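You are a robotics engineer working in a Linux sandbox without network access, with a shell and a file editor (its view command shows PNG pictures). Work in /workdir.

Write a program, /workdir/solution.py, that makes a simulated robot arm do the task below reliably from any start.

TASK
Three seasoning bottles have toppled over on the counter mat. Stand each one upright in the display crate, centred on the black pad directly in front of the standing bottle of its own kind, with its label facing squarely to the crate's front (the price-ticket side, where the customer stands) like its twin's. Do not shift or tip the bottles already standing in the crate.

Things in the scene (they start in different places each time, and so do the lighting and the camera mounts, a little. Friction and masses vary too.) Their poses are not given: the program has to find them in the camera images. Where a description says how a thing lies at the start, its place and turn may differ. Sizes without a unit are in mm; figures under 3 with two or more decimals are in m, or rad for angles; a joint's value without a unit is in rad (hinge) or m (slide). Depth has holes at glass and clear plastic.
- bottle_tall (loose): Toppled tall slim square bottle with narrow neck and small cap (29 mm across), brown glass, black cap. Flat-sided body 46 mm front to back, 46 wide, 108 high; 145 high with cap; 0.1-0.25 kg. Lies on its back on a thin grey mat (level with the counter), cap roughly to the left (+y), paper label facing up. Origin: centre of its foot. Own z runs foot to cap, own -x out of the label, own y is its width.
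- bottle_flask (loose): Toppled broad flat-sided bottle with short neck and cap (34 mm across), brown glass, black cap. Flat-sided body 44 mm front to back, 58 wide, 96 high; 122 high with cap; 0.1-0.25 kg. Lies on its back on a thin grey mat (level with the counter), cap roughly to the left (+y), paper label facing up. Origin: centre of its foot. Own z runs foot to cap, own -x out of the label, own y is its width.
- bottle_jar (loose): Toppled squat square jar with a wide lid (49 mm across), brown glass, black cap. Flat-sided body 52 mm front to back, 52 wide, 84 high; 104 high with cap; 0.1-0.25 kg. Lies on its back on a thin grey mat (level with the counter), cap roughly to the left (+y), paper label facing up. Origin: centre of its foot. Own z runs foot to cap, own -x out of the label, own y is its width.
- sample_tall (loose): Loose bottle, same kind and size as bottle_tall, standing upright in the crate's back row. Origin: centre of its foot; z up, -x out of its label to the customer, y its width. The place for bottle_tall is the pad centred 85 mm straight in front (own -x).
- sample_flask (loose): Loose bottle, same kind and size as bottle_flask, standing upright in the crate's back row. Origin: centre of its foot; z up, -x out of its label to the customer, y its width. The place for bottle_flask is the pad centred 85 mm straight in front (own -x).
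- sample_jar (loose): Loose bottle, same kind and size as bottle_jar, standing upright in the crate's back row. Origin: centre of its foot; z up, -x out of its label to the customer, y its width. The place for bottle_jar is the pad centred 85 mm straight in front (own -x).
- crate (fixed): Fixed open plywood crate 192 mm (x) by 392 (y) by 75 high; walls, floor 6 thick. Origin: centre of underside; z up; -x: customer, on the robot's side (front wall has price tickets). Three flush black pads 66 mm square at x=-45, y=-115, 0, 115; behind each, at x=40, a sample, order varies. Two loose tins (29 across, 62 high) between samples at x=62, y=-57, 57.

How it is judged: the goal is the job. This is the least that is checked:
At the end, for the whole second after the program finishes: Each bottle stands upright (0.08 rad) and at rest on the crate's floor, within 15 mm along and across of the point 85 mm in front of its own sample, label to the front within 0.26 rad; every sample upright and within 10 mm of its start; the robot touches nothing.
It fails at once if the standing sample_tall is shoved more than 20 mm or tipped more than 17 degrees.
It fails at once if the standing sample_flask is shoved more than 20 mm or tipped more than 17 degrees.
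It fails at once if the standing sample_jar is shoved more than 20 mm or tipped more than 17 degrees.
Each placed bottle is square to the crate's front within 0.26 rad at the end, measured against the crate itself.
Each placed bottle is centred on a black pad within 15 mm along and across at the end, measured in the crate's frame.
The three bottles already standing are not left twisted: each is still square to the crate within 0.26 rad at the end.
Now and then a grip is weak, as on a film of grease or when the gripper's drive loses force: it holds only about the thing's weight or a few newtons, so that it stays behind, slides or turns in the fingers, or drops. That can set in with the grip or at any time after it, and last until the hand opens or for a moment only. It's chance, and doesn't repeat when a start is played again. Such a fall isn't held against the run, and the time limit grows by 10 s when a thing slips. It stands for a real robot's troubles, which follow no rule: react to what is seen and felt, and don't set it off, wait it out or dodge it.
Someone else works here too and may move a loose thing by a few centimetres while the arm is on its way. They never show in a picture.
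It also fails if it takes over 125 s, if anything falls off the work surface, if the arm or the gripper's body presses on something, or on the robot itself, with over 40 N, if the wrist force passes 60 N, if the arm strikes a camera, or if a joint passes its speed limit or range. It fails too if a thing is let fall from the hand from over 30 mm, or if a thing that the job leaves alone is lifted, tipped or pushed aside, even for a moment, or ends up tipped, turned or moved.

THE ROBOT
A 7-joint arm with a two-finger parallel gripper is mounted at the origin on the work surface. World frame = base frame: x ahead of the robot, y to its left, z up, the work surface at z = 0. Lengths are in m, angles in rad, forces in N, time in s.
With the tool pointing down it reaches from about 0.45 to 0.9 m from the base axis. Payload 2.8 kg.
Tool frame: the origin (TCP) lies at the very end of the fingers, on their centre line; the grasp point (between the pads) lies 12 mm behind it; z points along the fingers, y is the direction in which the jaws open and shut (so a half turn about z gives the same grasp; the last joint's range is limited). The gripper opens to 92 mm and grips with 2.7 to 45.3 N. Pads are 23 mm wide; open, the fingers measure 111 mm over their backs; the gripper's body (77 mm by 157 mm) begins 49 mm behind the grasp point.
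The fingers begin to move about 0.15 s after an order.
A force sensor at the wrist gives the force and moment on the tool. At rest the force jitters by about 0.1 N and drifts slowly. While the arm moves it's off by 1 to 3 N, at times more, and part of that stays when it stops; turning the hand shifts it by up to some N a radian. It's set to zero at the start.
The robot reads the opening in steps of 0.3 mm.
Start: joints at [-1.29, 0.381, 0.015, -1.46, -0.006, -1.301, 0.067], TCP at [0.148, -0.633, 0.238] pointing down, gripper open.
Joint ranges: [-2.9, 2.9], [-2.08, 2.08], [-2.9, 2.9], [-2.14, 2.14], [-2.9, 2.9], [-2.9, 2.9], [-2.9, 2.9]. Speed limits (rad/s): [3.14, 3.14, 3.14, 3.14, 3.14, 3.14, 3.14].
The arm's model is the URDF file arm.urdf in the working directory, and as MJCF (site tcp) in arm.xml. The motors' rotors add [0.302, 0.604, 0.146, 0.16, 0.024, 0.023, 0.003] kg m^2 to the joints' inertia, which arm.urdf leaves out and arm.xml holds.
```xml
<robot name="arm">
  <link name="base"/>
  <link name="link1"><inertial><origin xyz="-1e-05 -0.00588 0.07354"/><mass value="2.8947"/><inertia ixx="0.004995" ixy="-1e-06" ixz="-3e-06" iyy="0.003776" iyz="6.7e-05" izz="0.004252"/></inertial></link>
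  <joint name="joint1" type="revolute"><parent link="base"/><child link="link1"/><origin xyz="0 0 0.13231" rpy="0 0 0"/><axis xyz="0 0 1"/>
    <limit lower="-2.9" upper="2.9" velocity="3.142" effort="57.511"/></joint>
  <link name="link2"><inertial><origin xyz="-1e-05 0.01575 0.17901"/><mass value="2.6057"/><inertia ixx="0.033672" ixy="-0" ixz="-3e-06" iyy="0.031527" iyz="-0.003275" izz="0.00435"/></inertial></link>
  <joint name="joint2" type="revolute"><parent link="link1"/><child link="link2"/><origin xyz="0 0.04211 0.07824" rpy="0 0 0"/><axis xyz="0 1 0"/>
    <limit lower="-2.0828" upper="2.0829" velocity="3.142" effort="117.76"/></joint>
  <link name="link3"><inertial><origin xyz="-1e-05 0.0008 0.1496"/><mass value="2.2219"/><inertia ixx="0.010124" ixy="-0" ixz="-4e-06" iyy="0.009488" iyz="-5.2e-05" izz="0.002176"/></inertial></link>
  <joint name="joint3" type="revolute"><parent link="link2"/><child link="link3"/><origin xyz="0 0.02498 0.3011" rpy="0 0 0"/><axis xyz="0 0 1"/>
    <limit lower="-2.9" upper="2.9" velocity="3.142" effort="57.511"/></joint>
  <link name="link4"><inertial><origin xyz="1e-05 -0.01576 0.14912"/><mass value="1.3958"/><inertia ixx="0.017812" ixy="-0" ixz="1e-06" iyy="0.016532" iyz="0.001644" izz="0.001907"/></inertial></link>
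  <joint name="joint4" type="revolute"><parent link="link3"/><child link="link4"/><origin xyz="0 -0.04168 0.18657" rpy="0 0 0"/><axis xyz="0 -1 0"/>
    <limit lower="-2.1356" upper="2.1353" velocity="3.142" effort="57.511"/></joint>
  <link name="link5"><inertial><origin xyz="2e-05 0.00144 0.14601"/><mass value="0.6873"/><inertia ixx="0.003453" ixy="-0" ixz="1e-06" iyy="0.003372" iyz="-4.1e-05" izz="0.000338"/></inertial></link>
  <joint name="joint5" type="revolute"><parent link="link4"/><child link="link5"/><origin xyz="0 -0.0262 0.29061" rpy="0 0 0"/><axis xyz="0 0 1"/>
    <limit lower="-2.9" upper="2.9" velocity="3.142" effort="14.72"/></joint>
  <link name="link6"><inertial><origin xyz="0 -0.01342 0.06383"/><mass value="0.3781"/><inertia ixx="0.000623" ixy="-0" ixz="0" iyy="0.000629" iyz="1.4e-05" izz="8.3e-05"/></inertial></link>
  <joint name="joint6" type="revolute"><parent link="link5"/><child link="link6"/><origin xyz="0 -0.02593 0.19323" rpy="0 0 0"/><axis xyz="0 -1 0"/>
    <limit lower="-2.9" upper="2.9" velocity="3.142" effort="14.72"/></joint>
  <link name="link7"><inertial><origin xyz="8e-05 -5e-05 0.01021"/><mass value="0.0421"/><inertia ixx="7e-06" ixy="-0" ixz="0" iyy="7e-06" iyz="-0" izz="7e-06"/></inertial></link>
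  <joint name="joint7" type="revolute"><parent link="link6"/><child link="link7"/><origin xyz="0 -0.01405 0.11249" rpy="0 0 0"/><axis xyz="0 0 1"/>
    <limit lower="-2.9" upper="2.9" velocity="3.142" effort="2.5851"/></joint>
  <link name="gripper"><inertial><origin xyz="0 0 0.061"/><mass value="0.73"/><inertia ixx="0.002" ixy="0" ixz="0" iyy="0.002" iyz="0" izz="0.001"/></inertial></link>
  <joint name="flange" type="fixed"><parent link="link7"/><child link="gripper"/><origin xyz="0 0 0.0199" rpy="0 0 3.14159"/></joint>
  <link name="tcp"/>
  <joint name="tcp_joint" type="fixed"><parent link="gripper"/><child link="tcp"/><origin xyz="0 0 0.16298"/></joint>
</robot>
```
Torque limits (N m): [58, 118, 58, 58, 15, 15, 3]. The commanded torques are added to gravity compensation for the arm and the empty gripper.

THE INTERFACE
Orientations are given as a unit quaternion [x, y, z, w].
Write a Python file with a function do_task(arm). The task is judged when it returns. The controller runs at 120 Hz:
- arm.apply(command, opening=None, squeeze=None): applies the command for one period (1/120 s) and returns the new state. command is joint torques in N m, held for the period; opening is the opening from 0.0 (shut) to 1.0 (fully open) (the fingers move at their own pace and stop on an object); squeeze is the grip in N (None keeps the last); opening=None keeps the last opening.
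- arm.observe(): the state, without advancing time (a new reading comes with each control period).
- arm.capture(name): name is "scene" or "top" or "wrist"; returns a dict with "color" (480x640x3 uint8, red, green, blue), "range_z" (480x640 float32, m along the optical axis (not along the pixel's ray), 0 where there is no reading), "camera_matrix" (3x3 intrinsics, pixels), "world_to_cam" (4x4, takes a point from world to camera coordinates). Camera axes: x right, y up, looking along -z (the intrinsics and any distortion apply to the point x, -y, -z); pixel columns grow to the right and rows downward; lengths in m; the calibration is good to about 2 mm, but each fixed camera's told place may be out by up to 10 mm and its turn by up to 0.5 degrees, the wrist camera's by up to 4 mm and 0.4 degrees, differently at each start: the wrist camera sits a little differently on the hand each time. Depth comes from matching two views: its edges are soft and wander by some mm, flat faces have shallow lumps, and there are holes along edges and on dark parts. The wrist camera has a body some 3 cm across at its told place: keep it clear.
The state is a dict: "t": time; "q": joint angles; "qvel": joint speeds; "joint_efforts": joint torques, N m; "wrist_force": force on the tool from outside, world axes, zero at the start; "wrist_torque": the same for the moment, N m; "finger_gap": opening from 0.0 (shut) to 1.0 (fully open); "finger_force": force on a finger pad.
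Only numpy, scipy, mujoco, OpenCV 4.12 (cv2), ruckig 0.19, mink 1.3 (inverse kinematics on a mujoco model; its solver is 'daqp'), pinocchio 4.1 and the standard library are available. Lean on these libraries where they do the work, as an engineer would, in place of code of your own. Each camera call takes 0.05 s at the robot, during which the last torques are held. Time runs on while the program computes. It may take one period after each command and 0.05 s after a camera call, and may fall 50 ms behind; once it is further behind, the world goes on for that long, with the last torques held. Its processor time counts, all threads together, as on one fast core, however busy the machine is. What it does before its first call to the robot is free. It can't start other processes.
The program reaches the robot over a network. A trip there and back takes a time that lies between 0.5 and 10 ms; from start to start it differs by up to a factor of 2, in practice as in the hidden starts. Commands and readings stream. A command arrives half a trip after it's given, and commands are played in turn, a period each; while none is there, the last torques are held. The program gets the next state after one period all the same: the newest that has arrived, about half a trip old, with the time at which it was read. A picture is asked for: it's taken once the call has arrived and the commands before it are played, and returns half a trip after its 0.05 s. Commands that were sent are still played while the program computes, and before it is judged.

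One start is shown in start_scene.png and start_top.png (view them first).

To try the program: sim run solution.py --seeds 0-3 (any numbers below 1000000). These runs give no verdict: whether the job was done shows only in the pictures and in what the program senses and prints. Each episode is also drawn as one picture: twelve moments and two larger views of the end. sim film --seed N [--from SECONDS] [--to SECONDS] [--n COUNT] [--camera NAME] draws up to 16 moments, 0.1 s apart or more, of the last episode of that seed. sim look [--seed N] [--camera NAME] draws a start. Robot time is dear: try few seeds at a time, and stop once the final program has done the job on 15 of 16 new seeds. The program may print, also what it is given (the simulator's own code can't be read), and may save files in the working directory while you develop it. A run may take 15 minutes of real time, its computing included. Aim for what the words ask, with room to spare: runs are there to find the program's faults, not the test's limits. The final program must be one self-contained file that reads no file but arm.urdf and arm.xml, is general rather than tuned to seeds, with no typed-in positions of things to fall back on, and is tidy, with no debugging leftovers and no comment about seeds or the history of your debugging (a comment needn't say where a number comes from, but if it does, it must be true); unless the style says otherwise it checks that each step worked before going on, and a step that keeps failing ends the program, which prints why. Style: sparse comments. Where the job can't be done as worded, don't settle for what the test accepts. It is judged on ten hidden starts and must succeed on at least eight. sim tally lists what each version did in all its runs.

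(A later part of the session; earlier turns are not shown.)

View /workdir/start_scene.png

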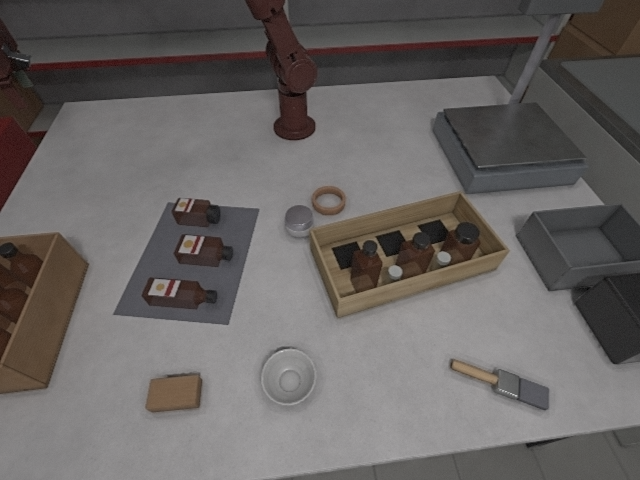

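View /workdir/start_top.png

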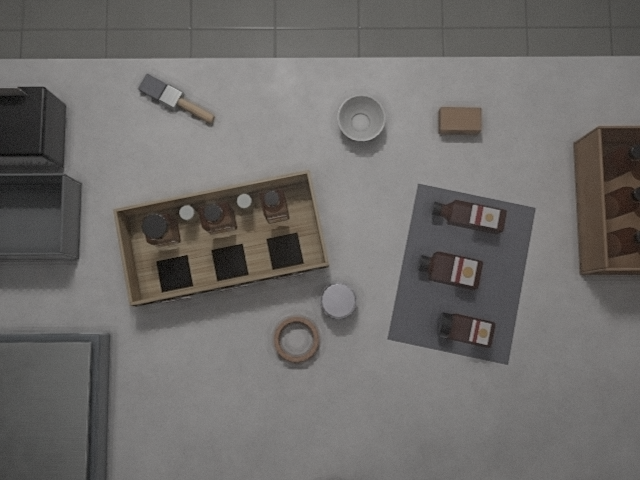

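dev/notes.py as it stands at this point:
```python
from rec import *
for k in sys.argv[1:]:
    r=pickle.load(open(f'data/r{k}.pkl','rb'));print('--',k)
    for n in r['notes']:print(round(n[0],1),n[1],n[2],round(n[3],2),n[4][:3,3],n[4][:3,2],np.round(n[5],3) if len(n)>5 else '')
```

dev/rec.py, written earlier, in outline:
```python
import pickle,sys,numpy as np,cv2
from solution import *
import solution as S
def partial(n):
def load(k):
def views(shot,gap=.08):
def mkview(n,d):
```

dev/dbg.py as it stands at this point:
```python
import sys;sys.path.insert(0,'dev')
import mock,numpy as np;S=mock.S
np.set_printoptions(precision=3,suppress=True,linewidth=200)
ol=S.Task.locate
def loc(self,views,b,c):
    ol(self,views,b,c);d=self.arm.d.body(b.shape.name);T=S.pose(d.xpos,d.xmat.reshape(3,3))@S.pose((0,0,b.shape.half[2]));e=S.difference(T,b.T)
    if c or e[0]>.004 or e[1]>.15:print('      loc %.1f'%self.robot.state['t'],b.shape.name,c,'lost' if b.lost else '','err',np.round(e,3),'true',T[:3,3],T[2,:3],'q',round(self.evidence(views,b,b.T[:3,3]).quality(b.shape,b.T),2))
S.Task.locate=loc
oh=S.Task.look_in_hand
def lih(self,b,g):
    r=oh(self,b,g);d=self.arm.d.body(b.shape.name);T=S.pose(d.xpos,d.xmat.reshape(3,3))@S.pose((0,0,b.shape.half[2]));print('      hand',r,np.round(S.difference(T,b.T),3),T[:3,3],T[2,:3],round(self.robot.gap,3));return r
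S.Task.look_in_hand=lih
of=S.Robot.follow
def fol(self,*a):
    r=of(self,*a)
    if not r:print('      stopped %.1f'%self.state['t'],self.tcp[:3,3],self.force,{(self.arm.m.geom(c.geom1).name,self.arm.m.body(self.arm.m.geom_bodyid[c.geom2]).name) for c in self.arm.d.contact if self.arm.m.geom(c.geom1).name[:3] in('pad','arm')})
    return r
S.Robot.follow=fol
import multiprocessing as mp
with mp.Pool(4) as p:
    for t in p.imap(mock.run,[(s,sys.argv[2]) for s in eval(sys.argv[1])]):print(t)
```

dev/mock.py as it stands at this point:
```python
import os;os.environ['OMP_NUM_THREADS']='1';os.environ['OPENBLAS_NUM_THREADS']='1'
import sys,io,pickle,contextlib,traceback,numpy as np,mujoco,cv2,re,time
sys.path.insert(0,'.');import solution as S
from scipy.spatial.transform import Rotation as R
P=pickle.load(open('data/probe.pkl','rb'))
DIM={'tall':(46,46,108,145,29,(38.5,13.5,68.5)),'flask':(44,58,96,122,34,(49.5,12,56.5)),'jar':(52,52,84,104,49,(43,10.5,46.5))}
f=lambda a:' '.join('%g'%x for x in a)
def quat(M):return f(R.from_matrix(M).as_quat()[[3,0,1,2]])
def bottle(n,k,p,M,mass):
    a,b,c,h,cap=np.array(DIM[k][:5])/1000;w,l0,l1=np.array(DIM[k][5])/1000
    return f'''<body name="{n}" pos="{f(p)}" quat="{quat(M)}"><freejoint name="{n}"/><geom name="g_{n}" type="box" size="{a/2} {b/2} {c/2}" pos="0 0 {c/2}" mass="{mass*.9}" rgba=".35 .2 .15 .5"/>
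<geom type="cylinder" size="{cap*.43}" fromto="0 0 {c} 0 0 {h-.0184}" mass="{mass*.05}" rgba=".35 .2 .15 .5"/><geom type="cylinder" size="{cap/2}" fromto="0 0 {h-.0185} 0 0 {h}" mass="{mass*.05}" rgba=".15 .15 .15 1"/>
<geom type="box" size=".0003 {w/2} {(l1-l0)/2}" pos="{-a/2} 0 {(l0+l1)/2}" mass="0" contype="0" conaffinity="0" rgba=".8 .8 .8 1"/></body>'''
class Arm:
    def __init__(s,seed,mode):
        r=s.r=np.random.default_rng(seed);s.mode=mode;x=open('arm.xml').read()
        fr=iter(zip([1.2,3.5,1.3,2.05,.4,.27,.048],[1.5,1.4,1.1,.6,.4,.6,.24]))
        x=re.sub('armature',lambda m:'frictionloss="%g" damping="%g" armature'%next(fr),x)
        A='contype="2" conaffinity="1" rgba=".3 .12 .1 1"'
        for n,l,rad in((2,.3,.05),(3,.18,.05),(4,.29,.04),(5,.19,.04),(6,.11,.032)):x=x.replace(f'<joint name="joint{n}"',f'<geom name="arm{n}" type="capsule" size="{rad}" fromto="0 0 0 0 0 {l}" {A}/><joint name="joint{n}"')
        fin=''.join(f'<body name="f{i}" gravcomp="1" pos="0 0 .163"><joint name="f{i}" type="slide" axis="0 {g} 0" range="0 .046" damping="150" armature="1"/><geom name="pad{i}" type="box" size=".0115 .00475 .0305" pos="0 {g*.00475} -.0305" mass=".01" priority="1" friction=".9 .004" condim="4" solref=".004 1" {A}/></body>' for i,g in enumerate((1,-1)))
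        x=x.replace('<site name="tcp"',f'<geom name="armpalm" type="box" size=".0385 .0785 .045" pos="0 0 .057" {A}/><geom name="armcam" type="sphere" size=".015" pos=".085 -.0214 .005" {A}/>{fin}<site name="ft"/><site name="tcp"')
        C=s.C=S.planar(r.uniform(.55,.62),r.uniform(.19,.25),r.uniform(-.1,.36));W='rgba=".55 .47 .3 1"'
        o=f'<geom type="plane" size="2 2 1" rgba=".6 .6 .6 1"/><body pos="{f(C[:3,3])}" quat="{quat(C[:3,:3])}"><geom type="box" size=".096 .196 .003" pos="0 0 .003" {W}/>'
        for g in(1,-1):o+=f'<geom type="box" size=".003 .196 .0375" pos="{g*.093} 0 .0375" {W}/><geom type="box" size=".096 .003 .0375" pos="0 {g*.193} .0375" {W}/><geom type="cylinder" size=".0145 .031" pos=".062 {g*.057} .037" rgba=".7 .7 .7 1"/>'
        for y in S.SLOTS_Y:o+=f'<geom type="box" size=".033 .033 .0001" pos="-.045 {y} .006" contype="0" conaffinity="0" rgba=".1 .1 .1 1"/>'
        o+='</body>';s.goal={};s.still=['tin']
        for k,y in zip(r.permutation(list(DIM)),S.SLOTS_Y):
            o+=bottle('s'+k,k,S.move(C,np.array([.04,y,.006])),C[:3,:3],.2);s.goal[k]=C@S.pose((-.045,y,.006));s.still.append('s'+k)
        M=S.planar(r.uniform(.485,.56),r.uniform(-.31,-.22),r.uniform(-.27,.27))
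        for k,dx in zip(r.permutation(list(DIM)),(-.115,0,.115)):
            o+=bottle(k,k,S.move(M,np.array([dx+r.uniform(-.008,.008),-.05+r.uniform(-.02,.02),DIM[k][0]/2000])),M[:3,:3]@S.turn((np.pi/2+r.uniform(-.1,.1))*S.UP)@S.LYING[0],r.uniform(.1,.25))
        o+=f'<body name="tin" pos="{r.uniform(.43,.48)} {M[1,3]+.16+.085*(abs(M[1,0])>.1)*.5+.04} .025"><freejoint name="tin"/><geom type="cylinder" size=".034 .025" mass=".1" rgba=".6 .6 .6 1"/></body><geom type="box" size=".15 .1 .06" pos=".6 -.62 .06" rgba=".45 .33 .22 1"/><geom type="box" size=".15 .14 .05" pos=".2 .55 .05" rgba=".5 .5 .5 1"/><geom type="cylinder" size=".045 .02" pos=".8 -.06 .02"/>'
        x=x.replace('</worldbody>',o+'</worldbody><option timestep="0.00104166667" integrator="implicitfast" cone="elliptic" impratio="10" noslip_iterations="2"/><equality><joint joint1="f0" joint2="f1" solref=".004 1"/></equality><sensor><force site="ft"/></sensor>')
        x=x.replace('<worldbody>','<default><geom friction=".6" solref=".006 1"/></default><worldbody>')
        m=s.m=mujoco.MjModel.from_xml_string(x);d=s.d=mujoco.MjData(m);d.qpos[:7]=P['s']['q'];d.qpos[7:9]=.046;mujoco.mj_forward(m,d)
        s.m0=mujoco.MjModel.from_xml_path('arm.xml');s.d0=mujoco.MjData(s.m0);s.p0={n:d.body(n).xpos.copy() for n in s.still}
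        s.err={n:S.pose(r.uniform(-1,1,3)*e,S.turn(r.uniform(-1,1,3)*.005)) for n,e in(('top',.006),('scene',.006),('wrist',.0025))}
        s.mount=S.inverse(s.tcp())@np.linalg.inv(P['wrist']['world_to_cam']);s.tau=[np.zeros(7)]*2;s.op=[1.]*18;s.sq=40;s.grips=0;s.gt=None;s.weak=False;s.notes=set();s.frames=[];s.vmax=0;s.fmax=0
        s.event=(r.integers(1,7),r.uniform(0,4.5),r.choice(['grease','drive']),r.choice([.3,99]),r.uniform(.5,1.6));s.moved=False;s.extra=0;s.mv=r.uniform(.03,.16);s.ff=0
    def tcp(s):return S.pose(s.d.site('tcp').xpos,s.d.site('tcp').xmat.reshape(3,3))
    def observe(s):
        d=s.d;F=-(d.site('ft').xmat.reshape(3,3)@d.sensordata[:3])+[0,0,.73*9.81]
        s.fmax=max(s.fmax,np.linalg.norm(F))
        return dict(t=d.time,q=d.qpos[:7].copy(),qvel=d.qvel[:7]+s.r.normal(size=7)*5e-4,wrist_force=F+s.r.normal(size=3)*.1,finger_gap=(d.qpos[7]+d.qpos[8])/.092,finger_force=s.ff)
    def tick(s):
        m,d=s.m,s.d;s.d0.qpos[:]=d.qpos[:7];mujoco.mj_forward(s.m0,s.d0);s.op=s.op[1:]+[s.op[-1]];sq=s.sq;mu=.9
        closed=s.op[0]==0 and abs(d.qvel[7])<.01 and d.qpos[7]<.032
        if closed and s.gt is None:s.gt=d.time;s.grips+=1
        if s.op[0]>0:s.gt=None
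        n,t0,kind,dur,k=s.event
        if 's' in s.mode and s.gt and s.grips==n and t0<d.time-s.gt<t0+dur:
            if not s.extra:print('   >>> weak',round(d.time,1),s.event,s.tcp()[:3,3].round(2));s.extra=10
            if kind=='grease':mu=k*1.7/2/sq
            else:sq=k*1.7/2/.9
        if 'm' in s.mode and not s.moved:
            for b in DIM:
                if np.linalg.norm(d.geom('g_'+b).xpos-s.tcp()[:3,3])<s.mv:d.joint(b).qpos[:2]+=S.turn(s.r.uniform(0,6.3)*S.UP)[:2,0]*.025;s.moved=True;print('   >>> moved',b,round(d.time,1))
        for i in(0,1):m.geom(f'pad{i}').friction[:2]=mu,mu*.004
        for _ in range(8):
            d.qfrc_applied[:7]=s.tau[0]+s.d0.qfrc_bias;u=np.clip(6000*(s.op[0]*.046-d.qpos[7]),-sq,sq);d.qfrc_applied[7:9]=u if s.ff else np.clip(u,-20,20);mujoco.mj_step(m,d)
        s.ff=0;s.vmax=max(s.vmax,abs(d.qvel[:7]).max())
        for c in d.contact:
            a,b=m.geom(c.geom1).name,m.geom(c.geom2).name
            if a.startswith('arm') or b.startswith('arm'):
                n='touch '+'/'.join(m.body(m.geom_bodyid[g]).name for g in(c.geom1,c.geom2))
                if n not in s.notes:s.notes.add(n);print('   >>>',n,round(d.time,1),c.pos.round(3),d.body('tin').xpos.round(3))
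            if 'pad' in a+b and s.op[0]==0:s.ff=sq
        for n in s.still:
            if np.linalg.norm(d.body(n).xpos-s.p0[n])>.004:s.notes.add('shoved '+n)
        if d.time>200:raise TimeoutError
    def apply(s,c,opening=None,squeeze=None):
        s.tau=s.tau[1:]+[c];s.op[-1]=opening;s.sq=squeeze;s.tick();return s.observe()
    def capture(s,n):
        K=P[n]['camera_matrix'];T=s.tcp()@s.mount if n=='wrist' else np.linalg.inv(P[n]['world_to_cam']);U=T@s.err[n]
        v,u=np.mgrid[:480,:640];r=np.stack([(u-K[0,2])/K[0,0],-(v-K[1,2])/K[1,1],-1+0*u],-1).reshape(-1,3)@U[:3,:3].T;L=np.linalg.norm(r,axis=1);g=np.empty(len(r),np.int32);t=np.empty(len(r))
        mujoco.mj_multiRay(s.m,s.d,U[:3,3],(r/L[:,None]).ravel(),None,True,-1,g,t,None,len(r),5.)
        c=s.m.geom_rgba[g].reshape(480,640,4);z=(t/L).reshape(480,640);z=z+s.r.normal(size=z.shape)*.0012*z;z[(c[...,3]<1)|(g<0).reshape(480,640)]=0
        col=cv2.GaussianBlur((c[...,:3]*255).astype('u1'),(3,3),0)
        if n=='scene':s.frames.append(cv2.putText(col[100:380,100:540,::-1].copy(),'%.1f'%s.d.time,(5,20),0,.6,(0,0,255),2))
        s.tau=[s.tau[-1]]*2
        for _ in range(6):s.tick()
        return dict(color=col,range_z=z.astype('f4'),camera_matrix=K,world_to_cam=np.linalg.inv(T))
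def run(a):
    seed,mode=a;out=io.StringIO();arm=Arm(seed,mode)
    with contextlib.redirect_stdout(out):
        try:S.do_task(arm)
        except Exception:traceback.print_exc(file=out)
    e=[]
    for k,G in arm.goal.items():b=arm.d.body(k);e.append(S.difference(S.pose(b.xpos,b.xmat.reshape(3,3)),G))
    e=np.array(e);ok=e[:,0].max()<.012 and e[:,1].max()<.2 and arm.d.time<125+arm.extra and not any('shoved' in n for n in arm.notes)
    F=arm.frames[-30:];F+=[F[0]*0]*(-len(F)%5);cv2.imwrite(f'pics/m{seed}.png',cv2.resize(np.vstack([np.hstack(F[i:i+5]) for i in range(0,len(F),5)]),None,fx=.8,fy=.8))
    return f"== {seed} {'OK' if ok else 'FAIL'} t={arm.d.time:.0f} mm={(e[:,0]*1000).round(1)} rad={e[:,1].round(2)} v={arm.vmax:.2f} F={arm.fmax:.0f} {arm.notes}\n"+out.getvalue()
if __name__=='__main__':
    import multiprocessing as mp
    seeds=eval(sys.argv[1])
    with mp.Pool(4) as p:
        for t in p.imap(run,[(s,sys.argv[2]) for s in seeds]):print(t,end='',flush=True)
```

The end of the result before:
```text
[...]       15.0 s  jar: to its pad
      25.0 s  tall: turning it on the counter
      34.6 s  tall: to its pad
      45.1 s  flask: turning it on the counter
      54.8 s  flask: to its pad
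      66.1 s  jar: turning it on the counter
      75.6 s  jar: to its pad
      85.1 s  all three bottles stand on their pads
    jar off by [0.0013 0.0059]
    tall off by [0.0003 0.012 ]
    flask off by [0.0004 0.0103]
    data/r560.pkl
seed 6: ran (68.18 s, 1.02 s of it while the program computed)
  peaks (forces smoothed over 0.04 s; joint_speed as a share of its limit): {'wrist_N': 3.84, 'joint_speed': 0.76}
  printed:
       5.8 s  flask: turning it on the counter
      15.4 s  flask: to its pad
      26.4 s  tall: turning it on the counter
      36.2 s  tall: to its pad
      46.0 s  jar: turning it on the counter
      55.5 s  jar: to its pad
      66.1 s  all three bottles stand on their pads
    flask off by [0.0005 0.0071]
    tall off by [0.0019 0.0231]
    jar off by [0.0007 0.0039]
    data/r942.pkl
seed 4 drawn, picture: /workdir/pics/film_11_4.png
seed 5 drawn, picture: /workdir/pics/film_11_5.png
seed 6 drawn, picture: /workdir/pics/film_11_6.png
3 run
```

```bash
cd /workdir; python3 dev/notes.py 560; for s in 110 113 127 132 136 139 142 124 119 111; do awk "/^== /{p=(\$2==$s)} p" dev/m.txt; done
```

View /workdir/pics/film_11_5.png

```text
-- 560
7.4 rest jar 0.94 [ 0.567 -0.212  0.026] [-0.163  0.987  0.   ] 
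8.7 rest jar 0.96 [ 0.567 -0.212  0.026] [-0.159  0.987  0.   ] 
9.8 hand jar 0.95 [ 0.567 -0.213  0.047] [-0.168  0.986 -0.003] [0. 0.]
12.2 hand jar 0.96 [ 0.567 -0.237  0.065] [-0.004 -0.005  1.   ] [0. 0.]
14.9 rest jar 0.94 [ 0.566 -0.238  0.042] [0. 0. 1.] 
16.6 rest jar 0.96 [ 0.567 -0.238  0.042] [0. 0. 1.] 
17.8 rest jar 0.97 [ 0.567 -0.238  0.042] [0. 0. 1.] 
19.0 hand jar 0.97 [ 0.566 -0.237  0.062] [ 0.003 -0.002  1.   ] [0. 0.]
22.2 hand jar 0.96 [0.543 0.374 0.068] [ 0.    -0.002  1.   ] [0. 0.]
24.8 rest jar 0.9 [0.544 0.373 0.048] [0. 0. 1.] 
27.1 rest tall 0.93 [ 0.441 -0.197  0.023] [-0.196  0.981  0.   ] 
28.4 rest tall 0.94 [ 0.441 -0.197  0.023] [-0.186  0.983  0.   ] 
29.6 hand tall 0.93 [ 0.442 -0.196  0.043] [-0.199  0.98  -0.002] [0. 0.]
31.9 hand tall 0.96 [ 0.44  -0.246  0.076] [ 0.004 -0.01   1.   ] [0. 0.]
34.5 rest tall 0.92 [ 0.439 -0.248  0.054] [0. 0. 1.] 
36.4 rest tall 0.95 [ 0.439 -0.248  0.054] [0. 0. 1.] 
37.7 rest tall 0.97 [ 0.438 -0.248  0.054] [0. 0. 1.] 
38.9 hand tall 0.97 [ 0.439 -0.247  0.074] [-0.001 -0.003  1.   ] [0. 0.]
42.5 hand tall 0.93 [0.561 0.262 0.081] [-0.    -0.004  1.   ] [0. 0.]
45.0 rest tall 0.93 [0.561 0.26  0.06 ] [0. 0. 1.] 
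47.5 rest flask 0.95 [ 0.676 -0.188  0.022] [-0.233  0.973  0.   ] 
48.8 rest flask 0.94 [ 0.676 -0.188  0.022] [-0.227  0.974  0.   ] 
49.9 hand flask 0.95 [ 0.676 -0.189  0.043] [-0.238  0.971 -0.005] [0. 0.]
52.1 hand flask 0.96 [ 0.676 -0.189  0.071] [-0.004 -0.005  1.   ] [0. 0.]
54.7 rest flask 0.94 [ 0.676 -0.19   0.048] [0. 0. 1.] 
56.5 rest flask 0.97 [ 0.676 -0.19   0.048] [0. 0. 1.] 
57.7 rest flask 0.96 [ 0.675 -0.19   0.048] [0. 0. 1.] 
58.9 hand flask 0.97 [ 0.676 -0.189  0.068] [ 0.001 -0.     1.   ] [0. 0.]
61.6 hand flask 0.95 [0.579 0.147 0.118] [ 0.    -0.003  1.   ] [0. 0.]
64.6 rest flask 0.92 [0.579 0.147 0.054] [0. 0. 1.] 
65.6 rest jar 0.91 [0.543 0.373 0.048] [0. 0. 1.] 
65.6 rest tall 0.93 [0.561 0.26  0.06 ] [0. 0. 1.] 
65.7 rest flask 0.95 [0.58  0.146 0.054] [0. 0. 1.] 
68.3 rest jar 0.92 [0.543 0.373 0.048] [0. 0. 1.] 
69.5 rest jar 0.97 [0.543 0.373 0.048] [0. 0. 1.] 
70.7 hand jar 0.97 [0.543 0.372 0.068] [0.003 0.002 1.   ] [0. 0.]
73.0 hand jar 0.88 [0.419 0.297 0.062] [-0.002 -0.003  1.   ] [0. 0.]
75.5 rest jar 0.95 [0.419 0.299 0.042] [0. 0. 1.] 
76.6 rest jar 0.97 [0.418 0.299 0.042] [0. 0. 1.] 
77.8 rest jar 0.97 [0.418 0.298 0.042] [0. 0. 1.] 
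79.0 hand jar 0.95 [0.418 0.299 0.062] [0.002 0.001 1.   ] [0. 0.]
80.9 hand jar 0.96 [0.543 0.373 0.135] [ 0.003 -0.002  1.   ] [0. 0.]
84.0 rest jar 0.89 [0.544 0.372 0.048] [0. 0. 1.] 
84.9 rest jar 0.9 [0.544 0.373 0.048] [0. 0. 1.] 
85.0 rest tall 0.91 [0.561 0.26  0.06 ] [0. 0. 1.] 
85.0 rest flask 0.95 [0.579 0.146 0.054] [0. 0. 1.] 
== 110 FAIL t=19 mm=[454.2 590.7 627.2] rad=[2.04 2.   1.43] v=2.39 F=37 set()
   4.6 s  flask: turning it on the counter
   >>> moved flask 6.7
   6.9 s  flask: no sound grip
   7.8 s  flask: turning it on the counter
   >>> weak 13.5 (np.int64(1), 3.237790419281513, np.str_('drive'), np.float64(99.0), 1.5065127755906689) [ 0.67 -0.28  0.06]
  15.6 s  flask: to its pad
  16.1 s  flask: to its pad
  16.6 s  flask: to its pad
  17.0 s  flask: to its pad
  17.5 s  flask: to its pad
  18.0 s  flask: to its pad
  18.5 s  flask: to its pad
  19.0 s  giving up: could not place the flask bottle
== 113 FAIL t=45 mm=[372.1 477.3   0.6] rad=[2.08 2.12 0.01] v=2.41 F=12 {'shoved tin'}
   4.5 s  tall: turning it on the counter
   >>> moved tall 5.8
   6.3 s  tall: the scene has changed
   6.6 s  tall: turning it on the counter
  14.2 s  tall: to its pad
  23.5 s  flask: turning it on the counter
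  26.0 s  flask: the scene has changed
  26.5 s  jar: turning it on the counter
  28.9 s  jar: the scene has changed
  29.4 s  jar: no way to grasp it, looking again
  32.2 s  jar: no way to grasp it, looking again
  34.5 s  jar: no way to grasp it, looking again
  36.1 s  jar: no way to grasp it, looking again
  37.7 s  jar: no way to grasp it, looking again
  39.9 s  jar: no way to grasp it, looking again
  41.5 s  jar: no way to grasp it, looking again
  43.1 s  jar: no way to grasp it, looking again
  45.4 s  giving up: could not grasp the jar bottle
== 127 FAIL t=50 mm=[398.4  94.    0.7] rad=[2.23 0.01 0.01] v=2.39 F=28 {'shoved sjar', 'shoved tin', 'touch tall/gripper', 'shoved sflask'}
   4.7 s  tall: turning it on the counter
   >>> moved tall 5.8
   6.6 s  tall: the scene has changed
   6.9 s  tall: turning it on the counter
   >>> weak 11.7 (np.int64(1), 2.443996692345712, np.str_('grease'), np.float64(99.0), 0.7244505301210451) [ 0.65 -0.16  0.08]
  12.3 s  tall: slipping, putting it down
   >>> touch tall/gripper 12.6 [ 0.653 -0.19   0.14 ] [0.653 0.435 0.034]
  13.7 s  tall: to its pad
  23.1 s  jar: turning it on the counter
  32.0 s  jar: to its pad
  50.4 s  giving up: could not put the jar bottle down
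== 132 FAIL t=55 mm=[396.3  55.  247.4] rad=[2.13 0.01 1.57] v=2.40 F=28 set()
   4.6 s  tall: turning it on the counter
   >>> moved tall 5.7
   6.4 s  tall: the scene has changed
   6.7 s  tall: turning it on the counter
  14.8 s  tall: to its pad
   >>> weak 20.2 (np.int64(2), 2.2528450951637877, np.str_('drive'), np.float64(99.0), 0.8516034245995308) [0.56 0.05 0.19]
  22.7 s  tall: slipping, putting it down
  24.7 s  tall: dropped
  26.6 s  flask: turning it on the counter
  36.0 s  flask: to its pad
  55.2 s  giving up: could not put the flask bottle down
== 136 FAIL t=66 mm=[2.1 1.  1.3] rad=[0.01 0.   0.  ] v=2.39 F=16 {'shoved tin'}
   4.6 s  tall: turning it on the counter
   >>> moved tall 5.6
   6.4 s  tall: the scene has changed
   6.7 s  tall: turning it on the counter
  14.5 s  tall: to its pad
   >>> weak 21.9 (np.int64(2), 3.5714744232666615, np.str_('grease'), np.float64(0.3), 0.7924070450754525) [0.52 0.31 0.12]
  22.7 s  tall: slipping, putting it down
  25.2 s  jar: turning it on the counter
  35.0 s  jar: to its pad
  46.1 s  flask: turning it on the counter
  55.4 s  flask: to its pad
  66.1 s  all three bottles stand on their pads
== 139 FAIL t=75 mm=[10.4  0.3  1.7] rad=[0.02 0.   0.01] v=2.39 F=46 {'shoved tin', 'touch jar/gripper'}
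   4.7 s  jar: turning it on the counter
   >>> moved jar 7.3
   >>> touch jar/gripper 7.8 [ 0.404 -0.178  0.05 ] [ 0.468 -0.003  0.025]
   8.6 s  jar: no sound grip
   9.9 s  jar: turning it on the counter
  18.2 s  jar: to its pad
  29.9 s  tall: turning it on the counter
  39.2 s  tall: to its pad
  48.2 s  flask: turning it on the counter
  57.0 s  flask: to its pad
   >>> weak 63.7 (np.int64(6), 3.691020901687597, np.str_('drive'), np.float64(0.3), 0.8060016415584743) [0.53 0.11 0.12]
  65.3 s  flask: slipping, putting it down
  66.9 s  flask: the grip has weakened, putting it down
  67.5 s  flask: slipping, putting it down
  68.9 s  flask: the grip has weakened, putting it down
  69.6 s  flask: slipping, putting it down
  71.0 s  flask: the grip has weakened, putting it down
  71.7 s  flask: slipping, putting it down
  73.1 s  flask: the grip has weakened, putting it down
  73.8 s  flask: slipping, putting it down
  75.2 s  giving up: could not put the flask bottle down
== 142 FAIL t=70 mm=[2.8 2.8 1.9] rad=[0.01 0.01 0.  ] v=2.40 F=23 {'shoved tin', 'touch gripper/tall'}
   4.6 s  tall: turning it on the counter
   >>> moved tall 6.9
   >>> touch gripper/tall 7.5 [ 0.446 -0.138  0.046] [ 0.123 -0.054  0.025]
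   7.5 s  tall: no sound grip
   8.8 s  tall: turning it on the counter
  16.9 s  tall: to its pad
   >>> weak 21.1 (np.int64(2), 0.9393918473458444, np.str_('drive'), np.float64(0.3), 1.3393663080044402) [ 0.41 -0.29  0.11]
  21.1 s  tall: the grip has weakened, putting it down
  22.9 s  tall: to its pad
  32.2 s  jar: turning it on the counter
  41.3 s  jar: to its pad
  50.9 s  flask: turning it on the counter
  59.6 s  flask: to its pad
  69.5 s  all three bottles stand on their pads
== 124 OK t=64 mm=[0.2 0.3 2.6] rad=[0.   0.04 0.02] v=2.40 F=64 {'touch flask/gripper'}
   4.6 s  tall: turning it on the counter
   >>> moved tall 6.6
   6.8 s  tall: no sound grip
   7.7 s  tall: turning it on the counter
  15.5 s  tall: to its pad
  25.3 s  flask: turning it on the counter
   >>> weak 31.7 (np.int64(3), 2.876319695336085, np.str_('drive'), np.float64(99.0), 1.355057202604251) [ 0.45 -0.3   0.07]
  32.1 s  flask: slipping, putting it down
   >>> touch flask/gripper 33.2 [ 0.427 -0.334  0.122] [ 0.443 -0.094  0.025]
  34.4 s  flask: to its pad
  44.3 s  jar: turning it on the counter
  53.2 s  jar: to its pad
  63.6 s  all three bottles stand on their pads
== 119 OK t=71 mm=[0.2 0.2 0.8] rad=[0.01 0.01 0.  ] v=2.40 F=57 set()
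   4.6 s  tall: turning it on the counter
   >>> moved tall 6.5
   6.8 s  tall: no sound grip
   7.7 s  tall: turning it on the counter
  15.6 s  tall: to its pad
  26.2 s  flask: turning it on the counter
  35.3 s  flask: to its pad
  45.2 s  jar: turning it on the counter
   >>> weak 50.3 (np.int64(5), 1.53865255098168, np.str_('drive'), np.float64(99.0), 0.7211653726826606) [ 0.65 -0.32  0.06]
  50.8 s  jar: slipping, putting it down
  52.1 s  jar: turning it on the counter
  60.3 s  jar: to its pad
  70.8 s  all three bottles stand on their pads
== 111 OK t=91 mm=[0.2 0.5 0.3] rad=[0.01 0.   0.  ] v=2.39 F=14 set()
   4.6 s  jar: turning it on the counter
   >>> moved jar 5.9
   6.7 s  jar: the scene has changed
   7.2 s  jar: turning it on the counter
  15.2 s  jar: to its pad
   >>> weak 19.2 (np.int64(2), 0.856700471763169, np.str_('grease'), np.float64(99.0), 0.9074803148313115) [ 0.42 -0.32  0.07]
  23.3 s  jar: slipping, putting it down
  25.3 s  jar: slipping, putting it down
  27.3 s  jar: slipping, putting it down
  28.7 s  jar: turning it on the counter
  31.3 s  jar: the scene has changed
  31.6 s  jar: to its pad
  33.2 s  jar: the scene has changed
  33.8 s  jar: turning it on the counter
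  42.1 s  jar: to its pad
  51.4 s  tall: turning it on the counter
  60.9 s  tall: to its pad
  70.5 s  flask: turning it on the counter
  79.8 s  flask: to its pad
  90.9 s  all three bottles stand on their pads
```

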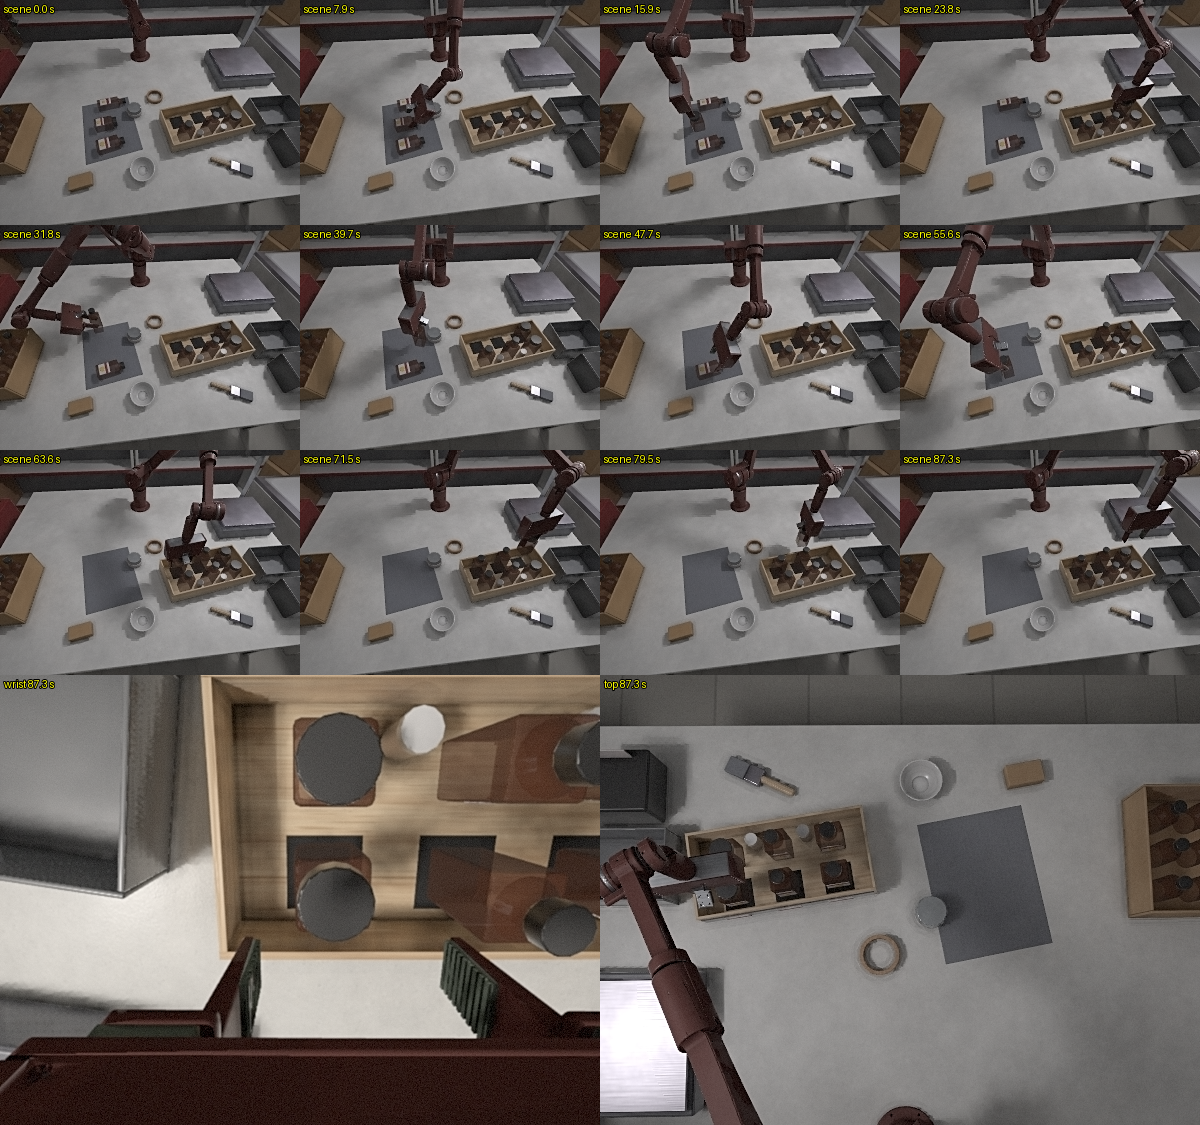

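```bash
cd /workdir; cat > dev/d8.py <<'E'
from rec import *
for k in(560,672,942):
  r=load(k);t=Task.__new__(Task);w=t.world=World();t.pause=lambda:0;w.crate=r['crate'];w.samples=[Bottle(SH[n],T) for n,T in r['samples']];out=[]
  for i,s in enumerate(r['shots'][3:],3):
    N=[n for n in r['notes'] if 0<=n[0]-s[0]<.45 and n[1]=='rest']
    if not N:continue
    V=views(s);w.bottles=[Bottle(SH[n],T) for n,T in s[3]]
    for n in N:
        b=next(b for b in w.bottles if b.shape.name==n[2]);T=n[4];ev=t.evidence(V,b,T[:3,3]);sc=[ev.score(b.shape,b.shape.resting(T[:2,3],T[:3,:3]@turn(k*np.pi/2*UP),w.floor(T[:3,3]))) for k in range(4)]
        if T[2,2]>.9:print(k,round(n[0],1),n[2],round(np.arctan2(T[1,0],T[0,0]),2),round(sc[0]),(np.array(sc[1:])-sc[0]).round())
E
python3 dev/d8.py
python3 - <<'E'
s=open('dev/mock.py').read()
s=s.replace("{M[1,3]+.16+.085*(abs(M[1,0])>.1)*.5+.04}","{M[1,3]+.2}")
s=s.replace("        s.m0=mujoco","""        for _ in range(200):
            g=m.body('tin').geomadr[0]
            if min(mujoco.mj_geomDistance(m,d,g,j,.05,None) for j in range(1,m.ngeom) if j!=g)>.03:break
            d.joint('tin').qpos[:2]=r.uniform(.40,.52),r.uniform(-.13,0);mujoco.mj_forward(m,d)
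        s.m0=mujoco""")
open('dev/mock.py','w').write(s)
E
python3 dev/dbg.py "[110,113,139,111]" sm | grep -v 'err \[0.00.*q 0.9' | awk '/^==/{n=0} n++<60'
```

```text
560 14.9 jar 1.76 462 [-113.  -58.  -58.]
560 16.6 jar 1.77 255 [-62. -25.   0.]
560 17.8 jar 1.77 169 [  0. -37.  -1.]
560 24.8 jar 0.15 304 [-39. -30.   3.]
560 34.5 tall 1.76 310 [-219. -160. -155.]
560 36.4 tall 1.76 191 [-70. -20.  -8.]
560 37.7 tall 1.76 180 [-37. -17. -15.]
560 45.0 tall 0.15 213 [-50. -32.  -8.]
560 54.7 flask 1.81 499 [-392. -263. -357.]
560 56.5 flask 1.8 246 [-150.  -25.  -90.]
560 57.7 flask 1.8 232 [-76. -30. -76.]
560 64.6 flask 0.16 323 [-126.  -44.  -96.]
560 65.6 jar -1.44 386 [  -4. -149.  -26.]
560 65.6 tall 0.15 341 [-129.  -35.  -11.]
560 65.7 flask 0.14 347 [-131.  -38.  -95.]
560 68.3 jar -1.43 308 [ -7. -36. -41.]
560 69.5 jar -1.43 174 [  1.  -0. -34.]
560 75.5 jar 1.76 319 [-45. -31. -16.]
560 76.6 jar 1.68 317 [-57. -37. -22.]
560 77.8 jar 1.69 210 [-21. -56. -20.]
560 84.0 jar 0.14 309 [-37. -32.   4.]
560 84.9 jar 0.16 361 [-68. -45.  -4.]
560 85.0 tall 0.15 389 [-50. -52. -54.]
560 85.0 flask 0.15 245 [-109.  -27. -124.]
672 15.0 flask 1.49 509 [-244. -105. -196.]
672 16.7 flask 1.49 322 [-158.  -62. -104.]
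672 17.9 flask 1.48 228 [-72. -76. -65.]
672 24.9 flask 0.13 297 [-144.  -44.  -81.]
672 34.2 jar 1.5 530 [-107.  -80.  -80.]
672 35.9 jar 1.51 338 [-59. -57.  -0.]
672 37.2 jar 1.51 200 [ -6. -59.   0.]
672 39.4 jar 1.52 342 [-59. -58.   0.]
672 40.1 jar 1.52 322 [-61. -48.  -0.]
672 41.3 jar 1.52 190 [ -2. -67.   0.]
672 47.9 jar 0.11 275 [-39. -31.  -5.]
672 57.1 tall 1.08 279 [-226. -228. -192.]
672 59.2 tall 1.1 225 [-41. -52. -15.]
672 60.4 tall 1.1 213 [-39. -57. -21.]
672 67.6 tall 0.11 184 [-28. -25. -13.]
672 68.5 flask 0.1 470 [-412.  -49. -124.]
672 68.5 jar 0.1 461 [-158.  -39.  -28.]
672 68.6 tall 0.11 208 [-24. -22. -10.]
942 15.3 flask 1.46 538 [-376. -305. -312.]
942 17.2 flask 1.46 317 [-155.  -52.  -90.]
942 18.4 flask 1.48 319 [-132.  -74. -118.]
942 26.3 flask 0.19 325 [-139.  -64.  -98.]
942 36.1 tall 1.36 323 [-192. -156. -152.]
942 37.8 tall 1.37 188 [-57. -19.  -8.]
942 39.0 tall 1.37 199 [-34. -24. -14.]
942 46.0 tall 0.2 213 [-43. -25.  -8.]
942 55.4 jar 1.35 568 [-182. -171. -188.]
942 57.0 jar 1.36 294 [-55. -41. -23.]
942 58.2 jar 1.35 250 [-33. -32. -23.]
942 65.0 jar 0.18 295 [-58. -38. -26.]
942 65.9 flask 0.18 281 [-174.  -48.  -59.]
942 66.0 tall 0.21 336 [-122.  -33.  -14.]
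942 66.1 jar 0.18 293 [-49. -28. -15.]
== 110 FAIL t=19 mm=[454.2 590.7 627.9] rad=[2.04 2.   1.42] v=2.39 F=34 {'touch flask/gripper'}
   4.6 s  flask: turning it on the counter
      loc 6.4 flask True  err [0.    0.004] true [ 0.669 -0.285  0.022] [-1.  0. -0.] q 0.95
   >>> moved flask 6.7
      stopped 6.9 [ 0.668 -0.258  0.051] [-0.604  1.281  2.544] {('pad0', 'flask')}
   6.9 s  flask: no sound grip
      loc 7.8 flask True  err [0.    0.002] true [ 0.695 -0.289  0.022] [-1.  0. -0.] q 0.95
   7.9 s  flask: turning it on the counter
      loc 8.8 flask True  err [0. 0.] true [ 0.695 -0.289  0.022] [-1.  0. -0.] q 0.95
      loc 10.0 flask True  err [0.    0.004] true [ 0.695 -0.289  0.022] [-1.  0. -0.] q 0.91
      hand False [0.    0.001] [ 0.695 -0.29   0.042] [-1.    -0.001 -0.003] 0.058
      hand False [0.001 0.003] [ 0.67  -0.288  0.069] [-0.002  0.004  1.   ] 0.058
   >>> weak 13.5 (np.int64(1), 3.237790419281513, np.str_('drive'), np.float64(99.0), 1.5065127755906689) [ 0.67 -0.28  0.06]
      stopped 14.0 [ 0.67  -0.281  0.054] [ 0.766 -0.955  0.523] {('pad0', 'flask'), ('pad1', 'flask')}
   >>> touch flask/gripper 14.3 [ 0.673 -0.315  0.118] [ 0.472 -0.104  0.025]
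  15.5 s  flask: to its pad
  16.1 s  flask: to its pad
  16.6 s  flask: to its pad
  17.1 s  flask: to its pad
  17.6 s  flask: to its pad
  18.1 s  flask: to its pad
  18.6 s  flask: to its pad
  19.1 s  giving up: could not place the flask bottle

== 113 OK t=72 mm=[0.8 0.8 1.3] rad=[0.   0.   0.02] v=2.39 F=33 set()
   4.5 s  tall: turning it on the counter
      loc 6.2 tall True  err [0.    0.004] true [ 0.643 -0.204  0.023] [-1. -0. -0.] q 0.96
   >>> moved tall 6.6
      loc 7.5 tall True  err [0.    0.003] true [ 0.633 -0.228  0.023] [-1. -0. -0.] q 0.95
   7.5 s  tall: no sound grip
      loc 8.5 tall True  err [0.    0.002] true [ 0.633 -0.228  0.023] [-1. -0. -0.] q 0.97
   8.6 s  tall: turning it on the counter
      loc 9.5 tall True  err [0.    0.002] true [ 0.633 -0.228  0.023] [-1. -0. -0.] q 0.96
      loc 10.7 tall True  err [0.    0.004] true [ 0.633 -0.228  0.023] [-1. -0. -0.] q 0.86
      hand False [0.    0.001] [ 0.633 -0.228  0.043] [-1.     0.    -0.003] 0.046
      hand False [0.001 0.002] [ 0.633 -0.227  0.075] [-0.003  0.002  1.   ] 0.046
      stopped 15.0 [ 0.634 -0.221  0.055] [-0.115 -0.885 -0.007] {('pad0', 'tall'), ('pad1', 'tall')}
      loc 16.3 tall True  err [0.    0.017] true [ 0.633 -0.227  0.054] [-0.  0.  1.] q 0.97
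  16.4 s  tall: to its pad
      loc 17.9 tall True  err [0.    0.015] true [ 0.633 -0.227  0.054] [-0.  0.  1.] q 0.95
      hand False [0.001 0.016] [ 0.633 -0.228  0.074] [-0.001  0.002  1.   ] 0.046
      hand False [0.001 0.016] [0.513 0.316 0.08 ] [-0.     0.002  1.   ] 0.046
      stopped 24.3 [0.513 0.316 0.096] [-0.97   0.099  3.471] {('pad0', 'tall'), ('pad1', 'tall')}
  25.8 s  flask: turning it on the counter
      loc 28.4 flask True  err [0.    0.013] true [ 0.397 -0.214  0.022] [-1. -0. -0.] q 0.94
      loc 29.6 flask True  err [0.    0.009] true [ 0.397 -0.214  0.022] [-1. -0. -0.] q 0.9
      hand False [0.    0.009] [ 0.397 -0.214  0.042] [-1.    -0.001 -0.002] 0.058
      hand False [0.001 0.01 ] [ 0.397 -0.312  0.069] [-0.001  0.01   1.   ] 0.058
      stopped 33.9 [ 0.398 -0.309  0.026] [-0.964  0.489 -0.028] {('pad0', 'flask'), ('pad1', 'flask')}
  35.3 s  flask: to its pad
      loc 37.6 flask True  err [0.    0.003] true [ 0.396 -0.312  0.048] [-0. -0.  1.] q 0.94
      hand False [0.001 0.003] [ 0.397 -0.312  0.068] [ 0.002 -0.001  1.   ] 0.058
      hand False [0.001 0.002] [0.509 0.2   0.126] [-0.001  0.     1.   ] 0.058
      stopped 44.8 [0.509 0.201 0.073] [-0.806  0.961  4.12 ] {('pad0', 'flask'), ('pad1', 'flask')}
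      loc 46.1 flask True  err [0.    0.038] true [0.509 0.2   0.054] [0. 0. 1.] q 0.96
  46.2 s  jar: turning it on the counter
      hand False [0.    0.003] [ 0.518 -0.243  0.046] [-1.     0.003 -0.002] 0.052
      hand False [0.001 0.006] [ 0.518 -0.292  0.063] [-0.002  0.007  1.   ] 0.052
      stopped 54.1 [ 0.518 -0.294  0.047] [-0.68  -0.113 -1.014] {('pad0', 'jar'), ('pad1', 'jar')}
      loc 55.4 jar True  err [0.    0.005] true [ 0.518 -0.292  0.042] [-0. -0.  1.] q 0.95
  55.5 s  jar: to its pad
      loc 57.0 jar True  err [0.    0.003] true [ 0.518 -0.292  0.042] [-0. -0.  1.] q 0.93
      hand False [0.001 0.001] [ 0.518 -0.292  0.062] [ 0.001 -0.002  1.   ] 0.052
      hand False [0.001 0.001] [0.505 0.086 0.14 ] [-0.001  0.002  1.   ] 0.052
   >>> weak 62.1 (np.int64(6), 3.560408465357561, np.str_('grease'), np.float64(0.3), 1.1450974577965014) [0.5  0.09 0.15]
      stopped 63.0 [0.504 0.086 0.074] [-1.193  0.661  5.188] {('pad0', 'jar'), ('pad1', 'jar')}
      stopped 63.9 [0.505 0.086 0.074] [-1.083  1.089  5.165] {('pad0', 'jar'), ('pad1', 'jar')}
  65.2 s  jar: to its pad
      hand False [0.001 0.003] [0.497 0.086 0.068] [-0.     0.004  1.   ] 0.052
      stopped 69.6 [0.506 0.085 0.055] [-0.761  0.791  4.232] {('pad0', 'jar'), ('pad1', 'jar')}
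      loc 70.9 jar True  err [0.    0.002] true [0.505 0.085 0.048] [-0.  0.  1.] q 0.95
      loc 71.9 jar True  err [0.    0.005] true [0.505 0.085 0.048] [-0.  0.  1.] q 0.98
  71.9 s  all three bottles stand on their pads

== 139 OK t=67 mm=[6.1 0.3 1.9] rad=[0.   0.   0.03] v=2.39 F=40 set()
   4.7 s  jar: turning it on the counter
   >>> moved jar 7.3
      stopped 7.5 [ 0.386 -0.221  0.059] [0.026 0.922 3.252] {('pad0', 'jar')}
   7.5 s  jar: no sound grip
   8.7 s  jar: turning it on the counter
      loc 9.9 jar True  err [0.    0.017] true [ 0.36  -0.238  0.026] [-1. -0. -0.] q 0.94
      hand False [0.    0.013] [ 0.36  -0.238  0.046] [-1.    -0.001  0.   ] 0.052
      hand False [0.001 0.01 ] [ 0.385 -0.336  0.063] [ 0.004 -0.009  1.   ] 0.052
      stopped 15.9 [ 0.386 -0.329  0.062] [ 1.46  -0.423  1.469] {('pad0', 'jar'), ('pad1', 'jar')}
  17.4 s  jar: to its pad
      hand False [0.003 0.029] [ 0.386 -0.336  0.062] [0.002 0.001 1.   ] 0.052
      hand False [0.002 0.03 ] [0.536 0.341 0.128] [ 0.001 -0.     1.   ] 0.052
      stopped 28.3 [0.536 0.341 0.055] [-0.587  0.297  4.756] {('pad0', 'jar'), ('pad1', 'jar')}
  29.6 s  tall: turning it on the counter
      loc 33.1 tall True  err [0.001 0.014] true [ 0.611 -0.271  0.023] [-1. -0. -0.] q 0.88
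      hand False [0.    0.004] [ 0.611 -0.272  0.044] [-1.     0.002 -0.007] 0.046
      hand False [0.001 0.004] [ 0.61  -0.27   0.075] [-0.001  0.001  1.   ] 0.046
      stopped 37.5 [ 0.611 -0.271  0.058] [ 0.728 -1.862  4.089] {('pad0', 'tall'), ('pad1', 'tall')}
      loc 38.8 tall True  err [0.    0.004] true [ 0.611 -0.271  0.054] [-0.  0.  1.] q 0.95
  38.8 s  tall: to its pad
      hand False [0.001 0.01 ] [ 0.611 -0.271  0.074] [-0.001  0.009  1.   ] 0.046
      hand False [0.001 0.005] [0.534 0.227 0.08 ] [0.    0.007 1.   ] 0.046
      stopped 46.6 [0.535 0.226 0.096] [-0.276  0.761  4.327] {('pad0', 'tall'), ('pad1', 'tall')}
  47.9 s  flask: turning it on the counter
      hand False [0.    0.012] [ 0.499 -0.258  0.042] [-1.    -0.001 -0.002] 0.058
      hand False [0.001 0.007] [ 0.498 -0.257  0.069] [-0.002 -0.006  1.   ] 0.058
      stopped 55.4 [ 0.498 -0.26   0.055] [ 1.694 -2.179  2.703] {('pad0', 'flask'), ('pad1', 'flask')}
  56.8 s  flask: to its pad
      hand False [0.002 0.001] [ 0.5   -0.256  0.068] [0.001 0.002 1.   ] 0.058
      hand False [0.002 0.001] [0.529 0.111 0.111] [0.001 0.001 1.   ] 0.058
   >>> weak 63.5 (np.int64(6), 3.691020901687597, np.str_('drive'), np.float64(0.3), 0.8060016415584743) [0.53 0.11 0.12]
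      stopped 63.9 [0.531 0.111 0.097] [-0.447  0.512  9.058] {('pad0', 'flask'), ('pad1', 'flask')}
      stopped 64.7 [0.531 0.111 0.097] [-0.985  0.353  4.811] {('pad0', 'flask'), ('pad1', 'flask')}
      loc 66.0 flask True  err [0.    0.006] true [0.524 0.111 0.054] [-0.  0.  1.] q 0.96
      loc 66.9 jar True  err [0.    0.001] true [0.536 0.341 0.048] [-0.  0.  1.] q 0.96
      loc 67.1 flask True  err [0.    0.006] true [0.524 0.111 0.054] [-0.  0.  1.] q 0.97
  67.1 s  all three bottles stand on their pads

== 111 OK t=75 mm=[0.3 0.2 2.2] rad=[0.   0.01 0.  ] v=2.39 F=14 set()
   4.6 s  jar: turning it on the counter
   >>> moved jar 5.9
      loc 6.7 jar True  err [0.    0.006] true [ 0.403 -0.322  0.026] [-1.  0. -0.] q 0.92
   6.7 s  jar: the scene has changed
      loc 7.0 jar True  err [0.    0.006] true [ 0.403 -0.322  0.026] [-1.  0. -0.] q 0.92
   7.1 s  jar: turning it on the counter
      loc 8.5 jar True  err [0.    0.006] true [ 0.403 -0.322  0.026] [-1.  0. -0.] q 0.93
      hand False [0.001 0.002] [ 0.403 -0.322  0.046] [-1.    -0.002 -0.001] 0.052
      hand False [0.001 0.001] [ 0.404 -0.32   0.066] [ 0.005 -0.001  1.   ] 0.052
      stopped 14.1 [ 0.404 -0.318  0.044] [ 0.367 -0.705  1.416] {('pad0', 'jar'), ('pad1', 'jar')}
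      loc 15.4 jar True  err [0.    0.008] true [ 0.403 -0.321  0.042] [-0.  0.  1.] q 0.94
  15.5 s  jar: to its pad
      loc 17.5 jar True  err [0.    0.012] true [ 0.403 -0.321  0.042] [-0.  0.  1.] q 0.94
      loc 18.7 jar True  err [0.    0.003] true [ 0.403 -0.321  0.042] [-0.  0.  1.] q 0.89
   >>> weak 19.8 (np.int64(2), 0.856700471763169, np.str_('grease'), np.float64(99.0), 0.9074803148313115) [ 0.4  -0.32  0.07]
      hand False [0.    0.002] [ 0.403 -0.32   0.062] [ 0.002 -0.     1.   ] 0.052
      hand True [0.008 0.471] [0.505 0.31  0.104] [0.459 0.003 0.889] 0.052
  23.9 s  jar: slipping, putting it down
      hand False [0.008 0.471] [0.495 0.306 0.096] [ 0.454 -0.003  0.891] 0.052
      loc 27.7 jar True  err [0.    0.001] true [0.514 0.31  0.048] [0. 0. 1.] q 0.93
  27.7 s  jar: to its pad
      loc 30.3 jar True  err [0.    0.001] true [0.514 0.31  0.048] [0. 0. 1.] q 0.96
      hand False [0.002 0.003] [0.514 0.31  0.068] [0.    0.002 1.   ] 0.052
      hand False [0.002 0.003] [0.498 0.308 0.068] [-0.002  0.001  1.   ] 0.052
      stopped 34.4 [0.499 0.308 0.055] [-0.325 -0.36   4.294] {('pad0', 'jar'), ('pad1', 'jar')}
      loc 35.7 jar True  err [0.    0.002] true [0.499 0.308 0.048] [0. 0. 1.] q 0.96
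  35.7 s  tall: turning it on the counter
      loc 37.7 tall True  err [0.    0.005] true [ 0.66  -0.268  0.023] [-1.  0. -0.] q 0.95
      loc 38.9 tall True  err [0.    0.002] true [ 0.66  -0.268  0.023] [-1.  0. -0.] q 0.92
      hand False [0.    0.002] [ 0.661 -0.268  0.043] [-1.    -0.002 -0.001] 0.046
      hand False [0.001 0.001] [ 0.66  -0.267  0.074] [-0.002  0.002  1.   ] 0.046
      stopped 43.3 [ 0.66  -0.267  0.059] [ 0.434 -1.491  1.608] {('pad0', 'tall'), ('pad1', 'tall')}
      loc 44.6 tall True  err [0. 0.] true [ 0.66  -0.267  0.054] [-0. -0.  1.] q 0.93
  44.6 s  tall: to its pad
      loc 46.2 tall True  err [0.    0.009] true [ 0.66  -0.267  0.054] [-0. -0.  1.] q 0.92
      loc 47.4 tall True  err [0.    0.004] true [ 0.66  -0.267  0.054] [-0.  0.  1.] q 0.91
      hand False [0.    0.009] [ 0.66  -0.267  0.074] [-0.001 -0.001  1.   ] 0.046
      hand False [0.    0.009] [0.516 0.194 0.079] [-0.001  0.001  1.   ] 0.046
      stopped 52.9 [0.516 0.194 0.097] [-0.727  0.834  2.623] {('pad0', 'tall'), ('pad1', 'tall')}
      loc 54.1 tall True  err [0.    0.016] true [0.516 0.194 0.06 ] [-0.  0.  1.] q 0.94
  54.3 s  flask: turning it on the counter
      loc 56.6 flask True  err [0.   0.01] true [ 0.538 -0.307  0.022] [-1.  0. -0.] q 0.95
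      loc 57.9 flask True  err [0. 0.] true [ 0.538 -0.307  0.022] [-1.  0. -0.] q 0.93
      hand False [0.    0.009] [ 0.538 -0.308  0.042] [-1.     0.002 -0.002] 0.058
      hand False [0.001 0.011] [ 0.539 -0.307  0.07 ] [-0.002  0.01   1.   ] 0.058
      stopped 62.3 [ 0.543 -0.302  0.049] [-0.93   0.309  0.079] {('pad0', 'flask'), ('pad1', 'flask')}
      loc 63.6 flask True  err [0.    0.008] true [ 0.538 -0.307  0.048] [0. 0. 1.] q 0.96
  63.6 s  flask: to its pad
      loc 65.9 flask True  err [0.    0.005] true [ 0.538 -0.307  0.048] [0. 0. 1.] q 0.96
      loc 67.1 flask True  err [0.    0.003] true [ 0.538 -0.307  0.048] [0. 0. 1.] q 0.9
      hand False [0.    0.004] [ 0.538 -0.307  0.068] [-0.     0.001  1.   ] 0.058
      hand False [0.    0.005] [0.532 0.08  0.127] [-0.002  0.001  1.   ] 0.058
      stopped 72.5 [0.532 0.08  0.074] [-0.731  1.057  4.934] {('pad0', 'flask'), ('pad1', 'flask')}
      loc 73.8 flask True  err [0. 0.] true [0.532 0.08  0.054] [-0.  0.  1.] q 0.95
      loc 74.7 jar True  err [0.    0.005] true [0.499 0.308 0.048] [0. 0. 1.] q 0.95
      loc 74.7 tall True  err [0.    0.007] true [0.516 0.194 0.06 ] [-0.  0.  1.] q 0.97
      loc 74.8 flask True  err [0.    0.002] true [0.532 0.08  0.054] [0. 0. 1.] q 0.96
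  74.8 s  all three bottles stand on their pads
```

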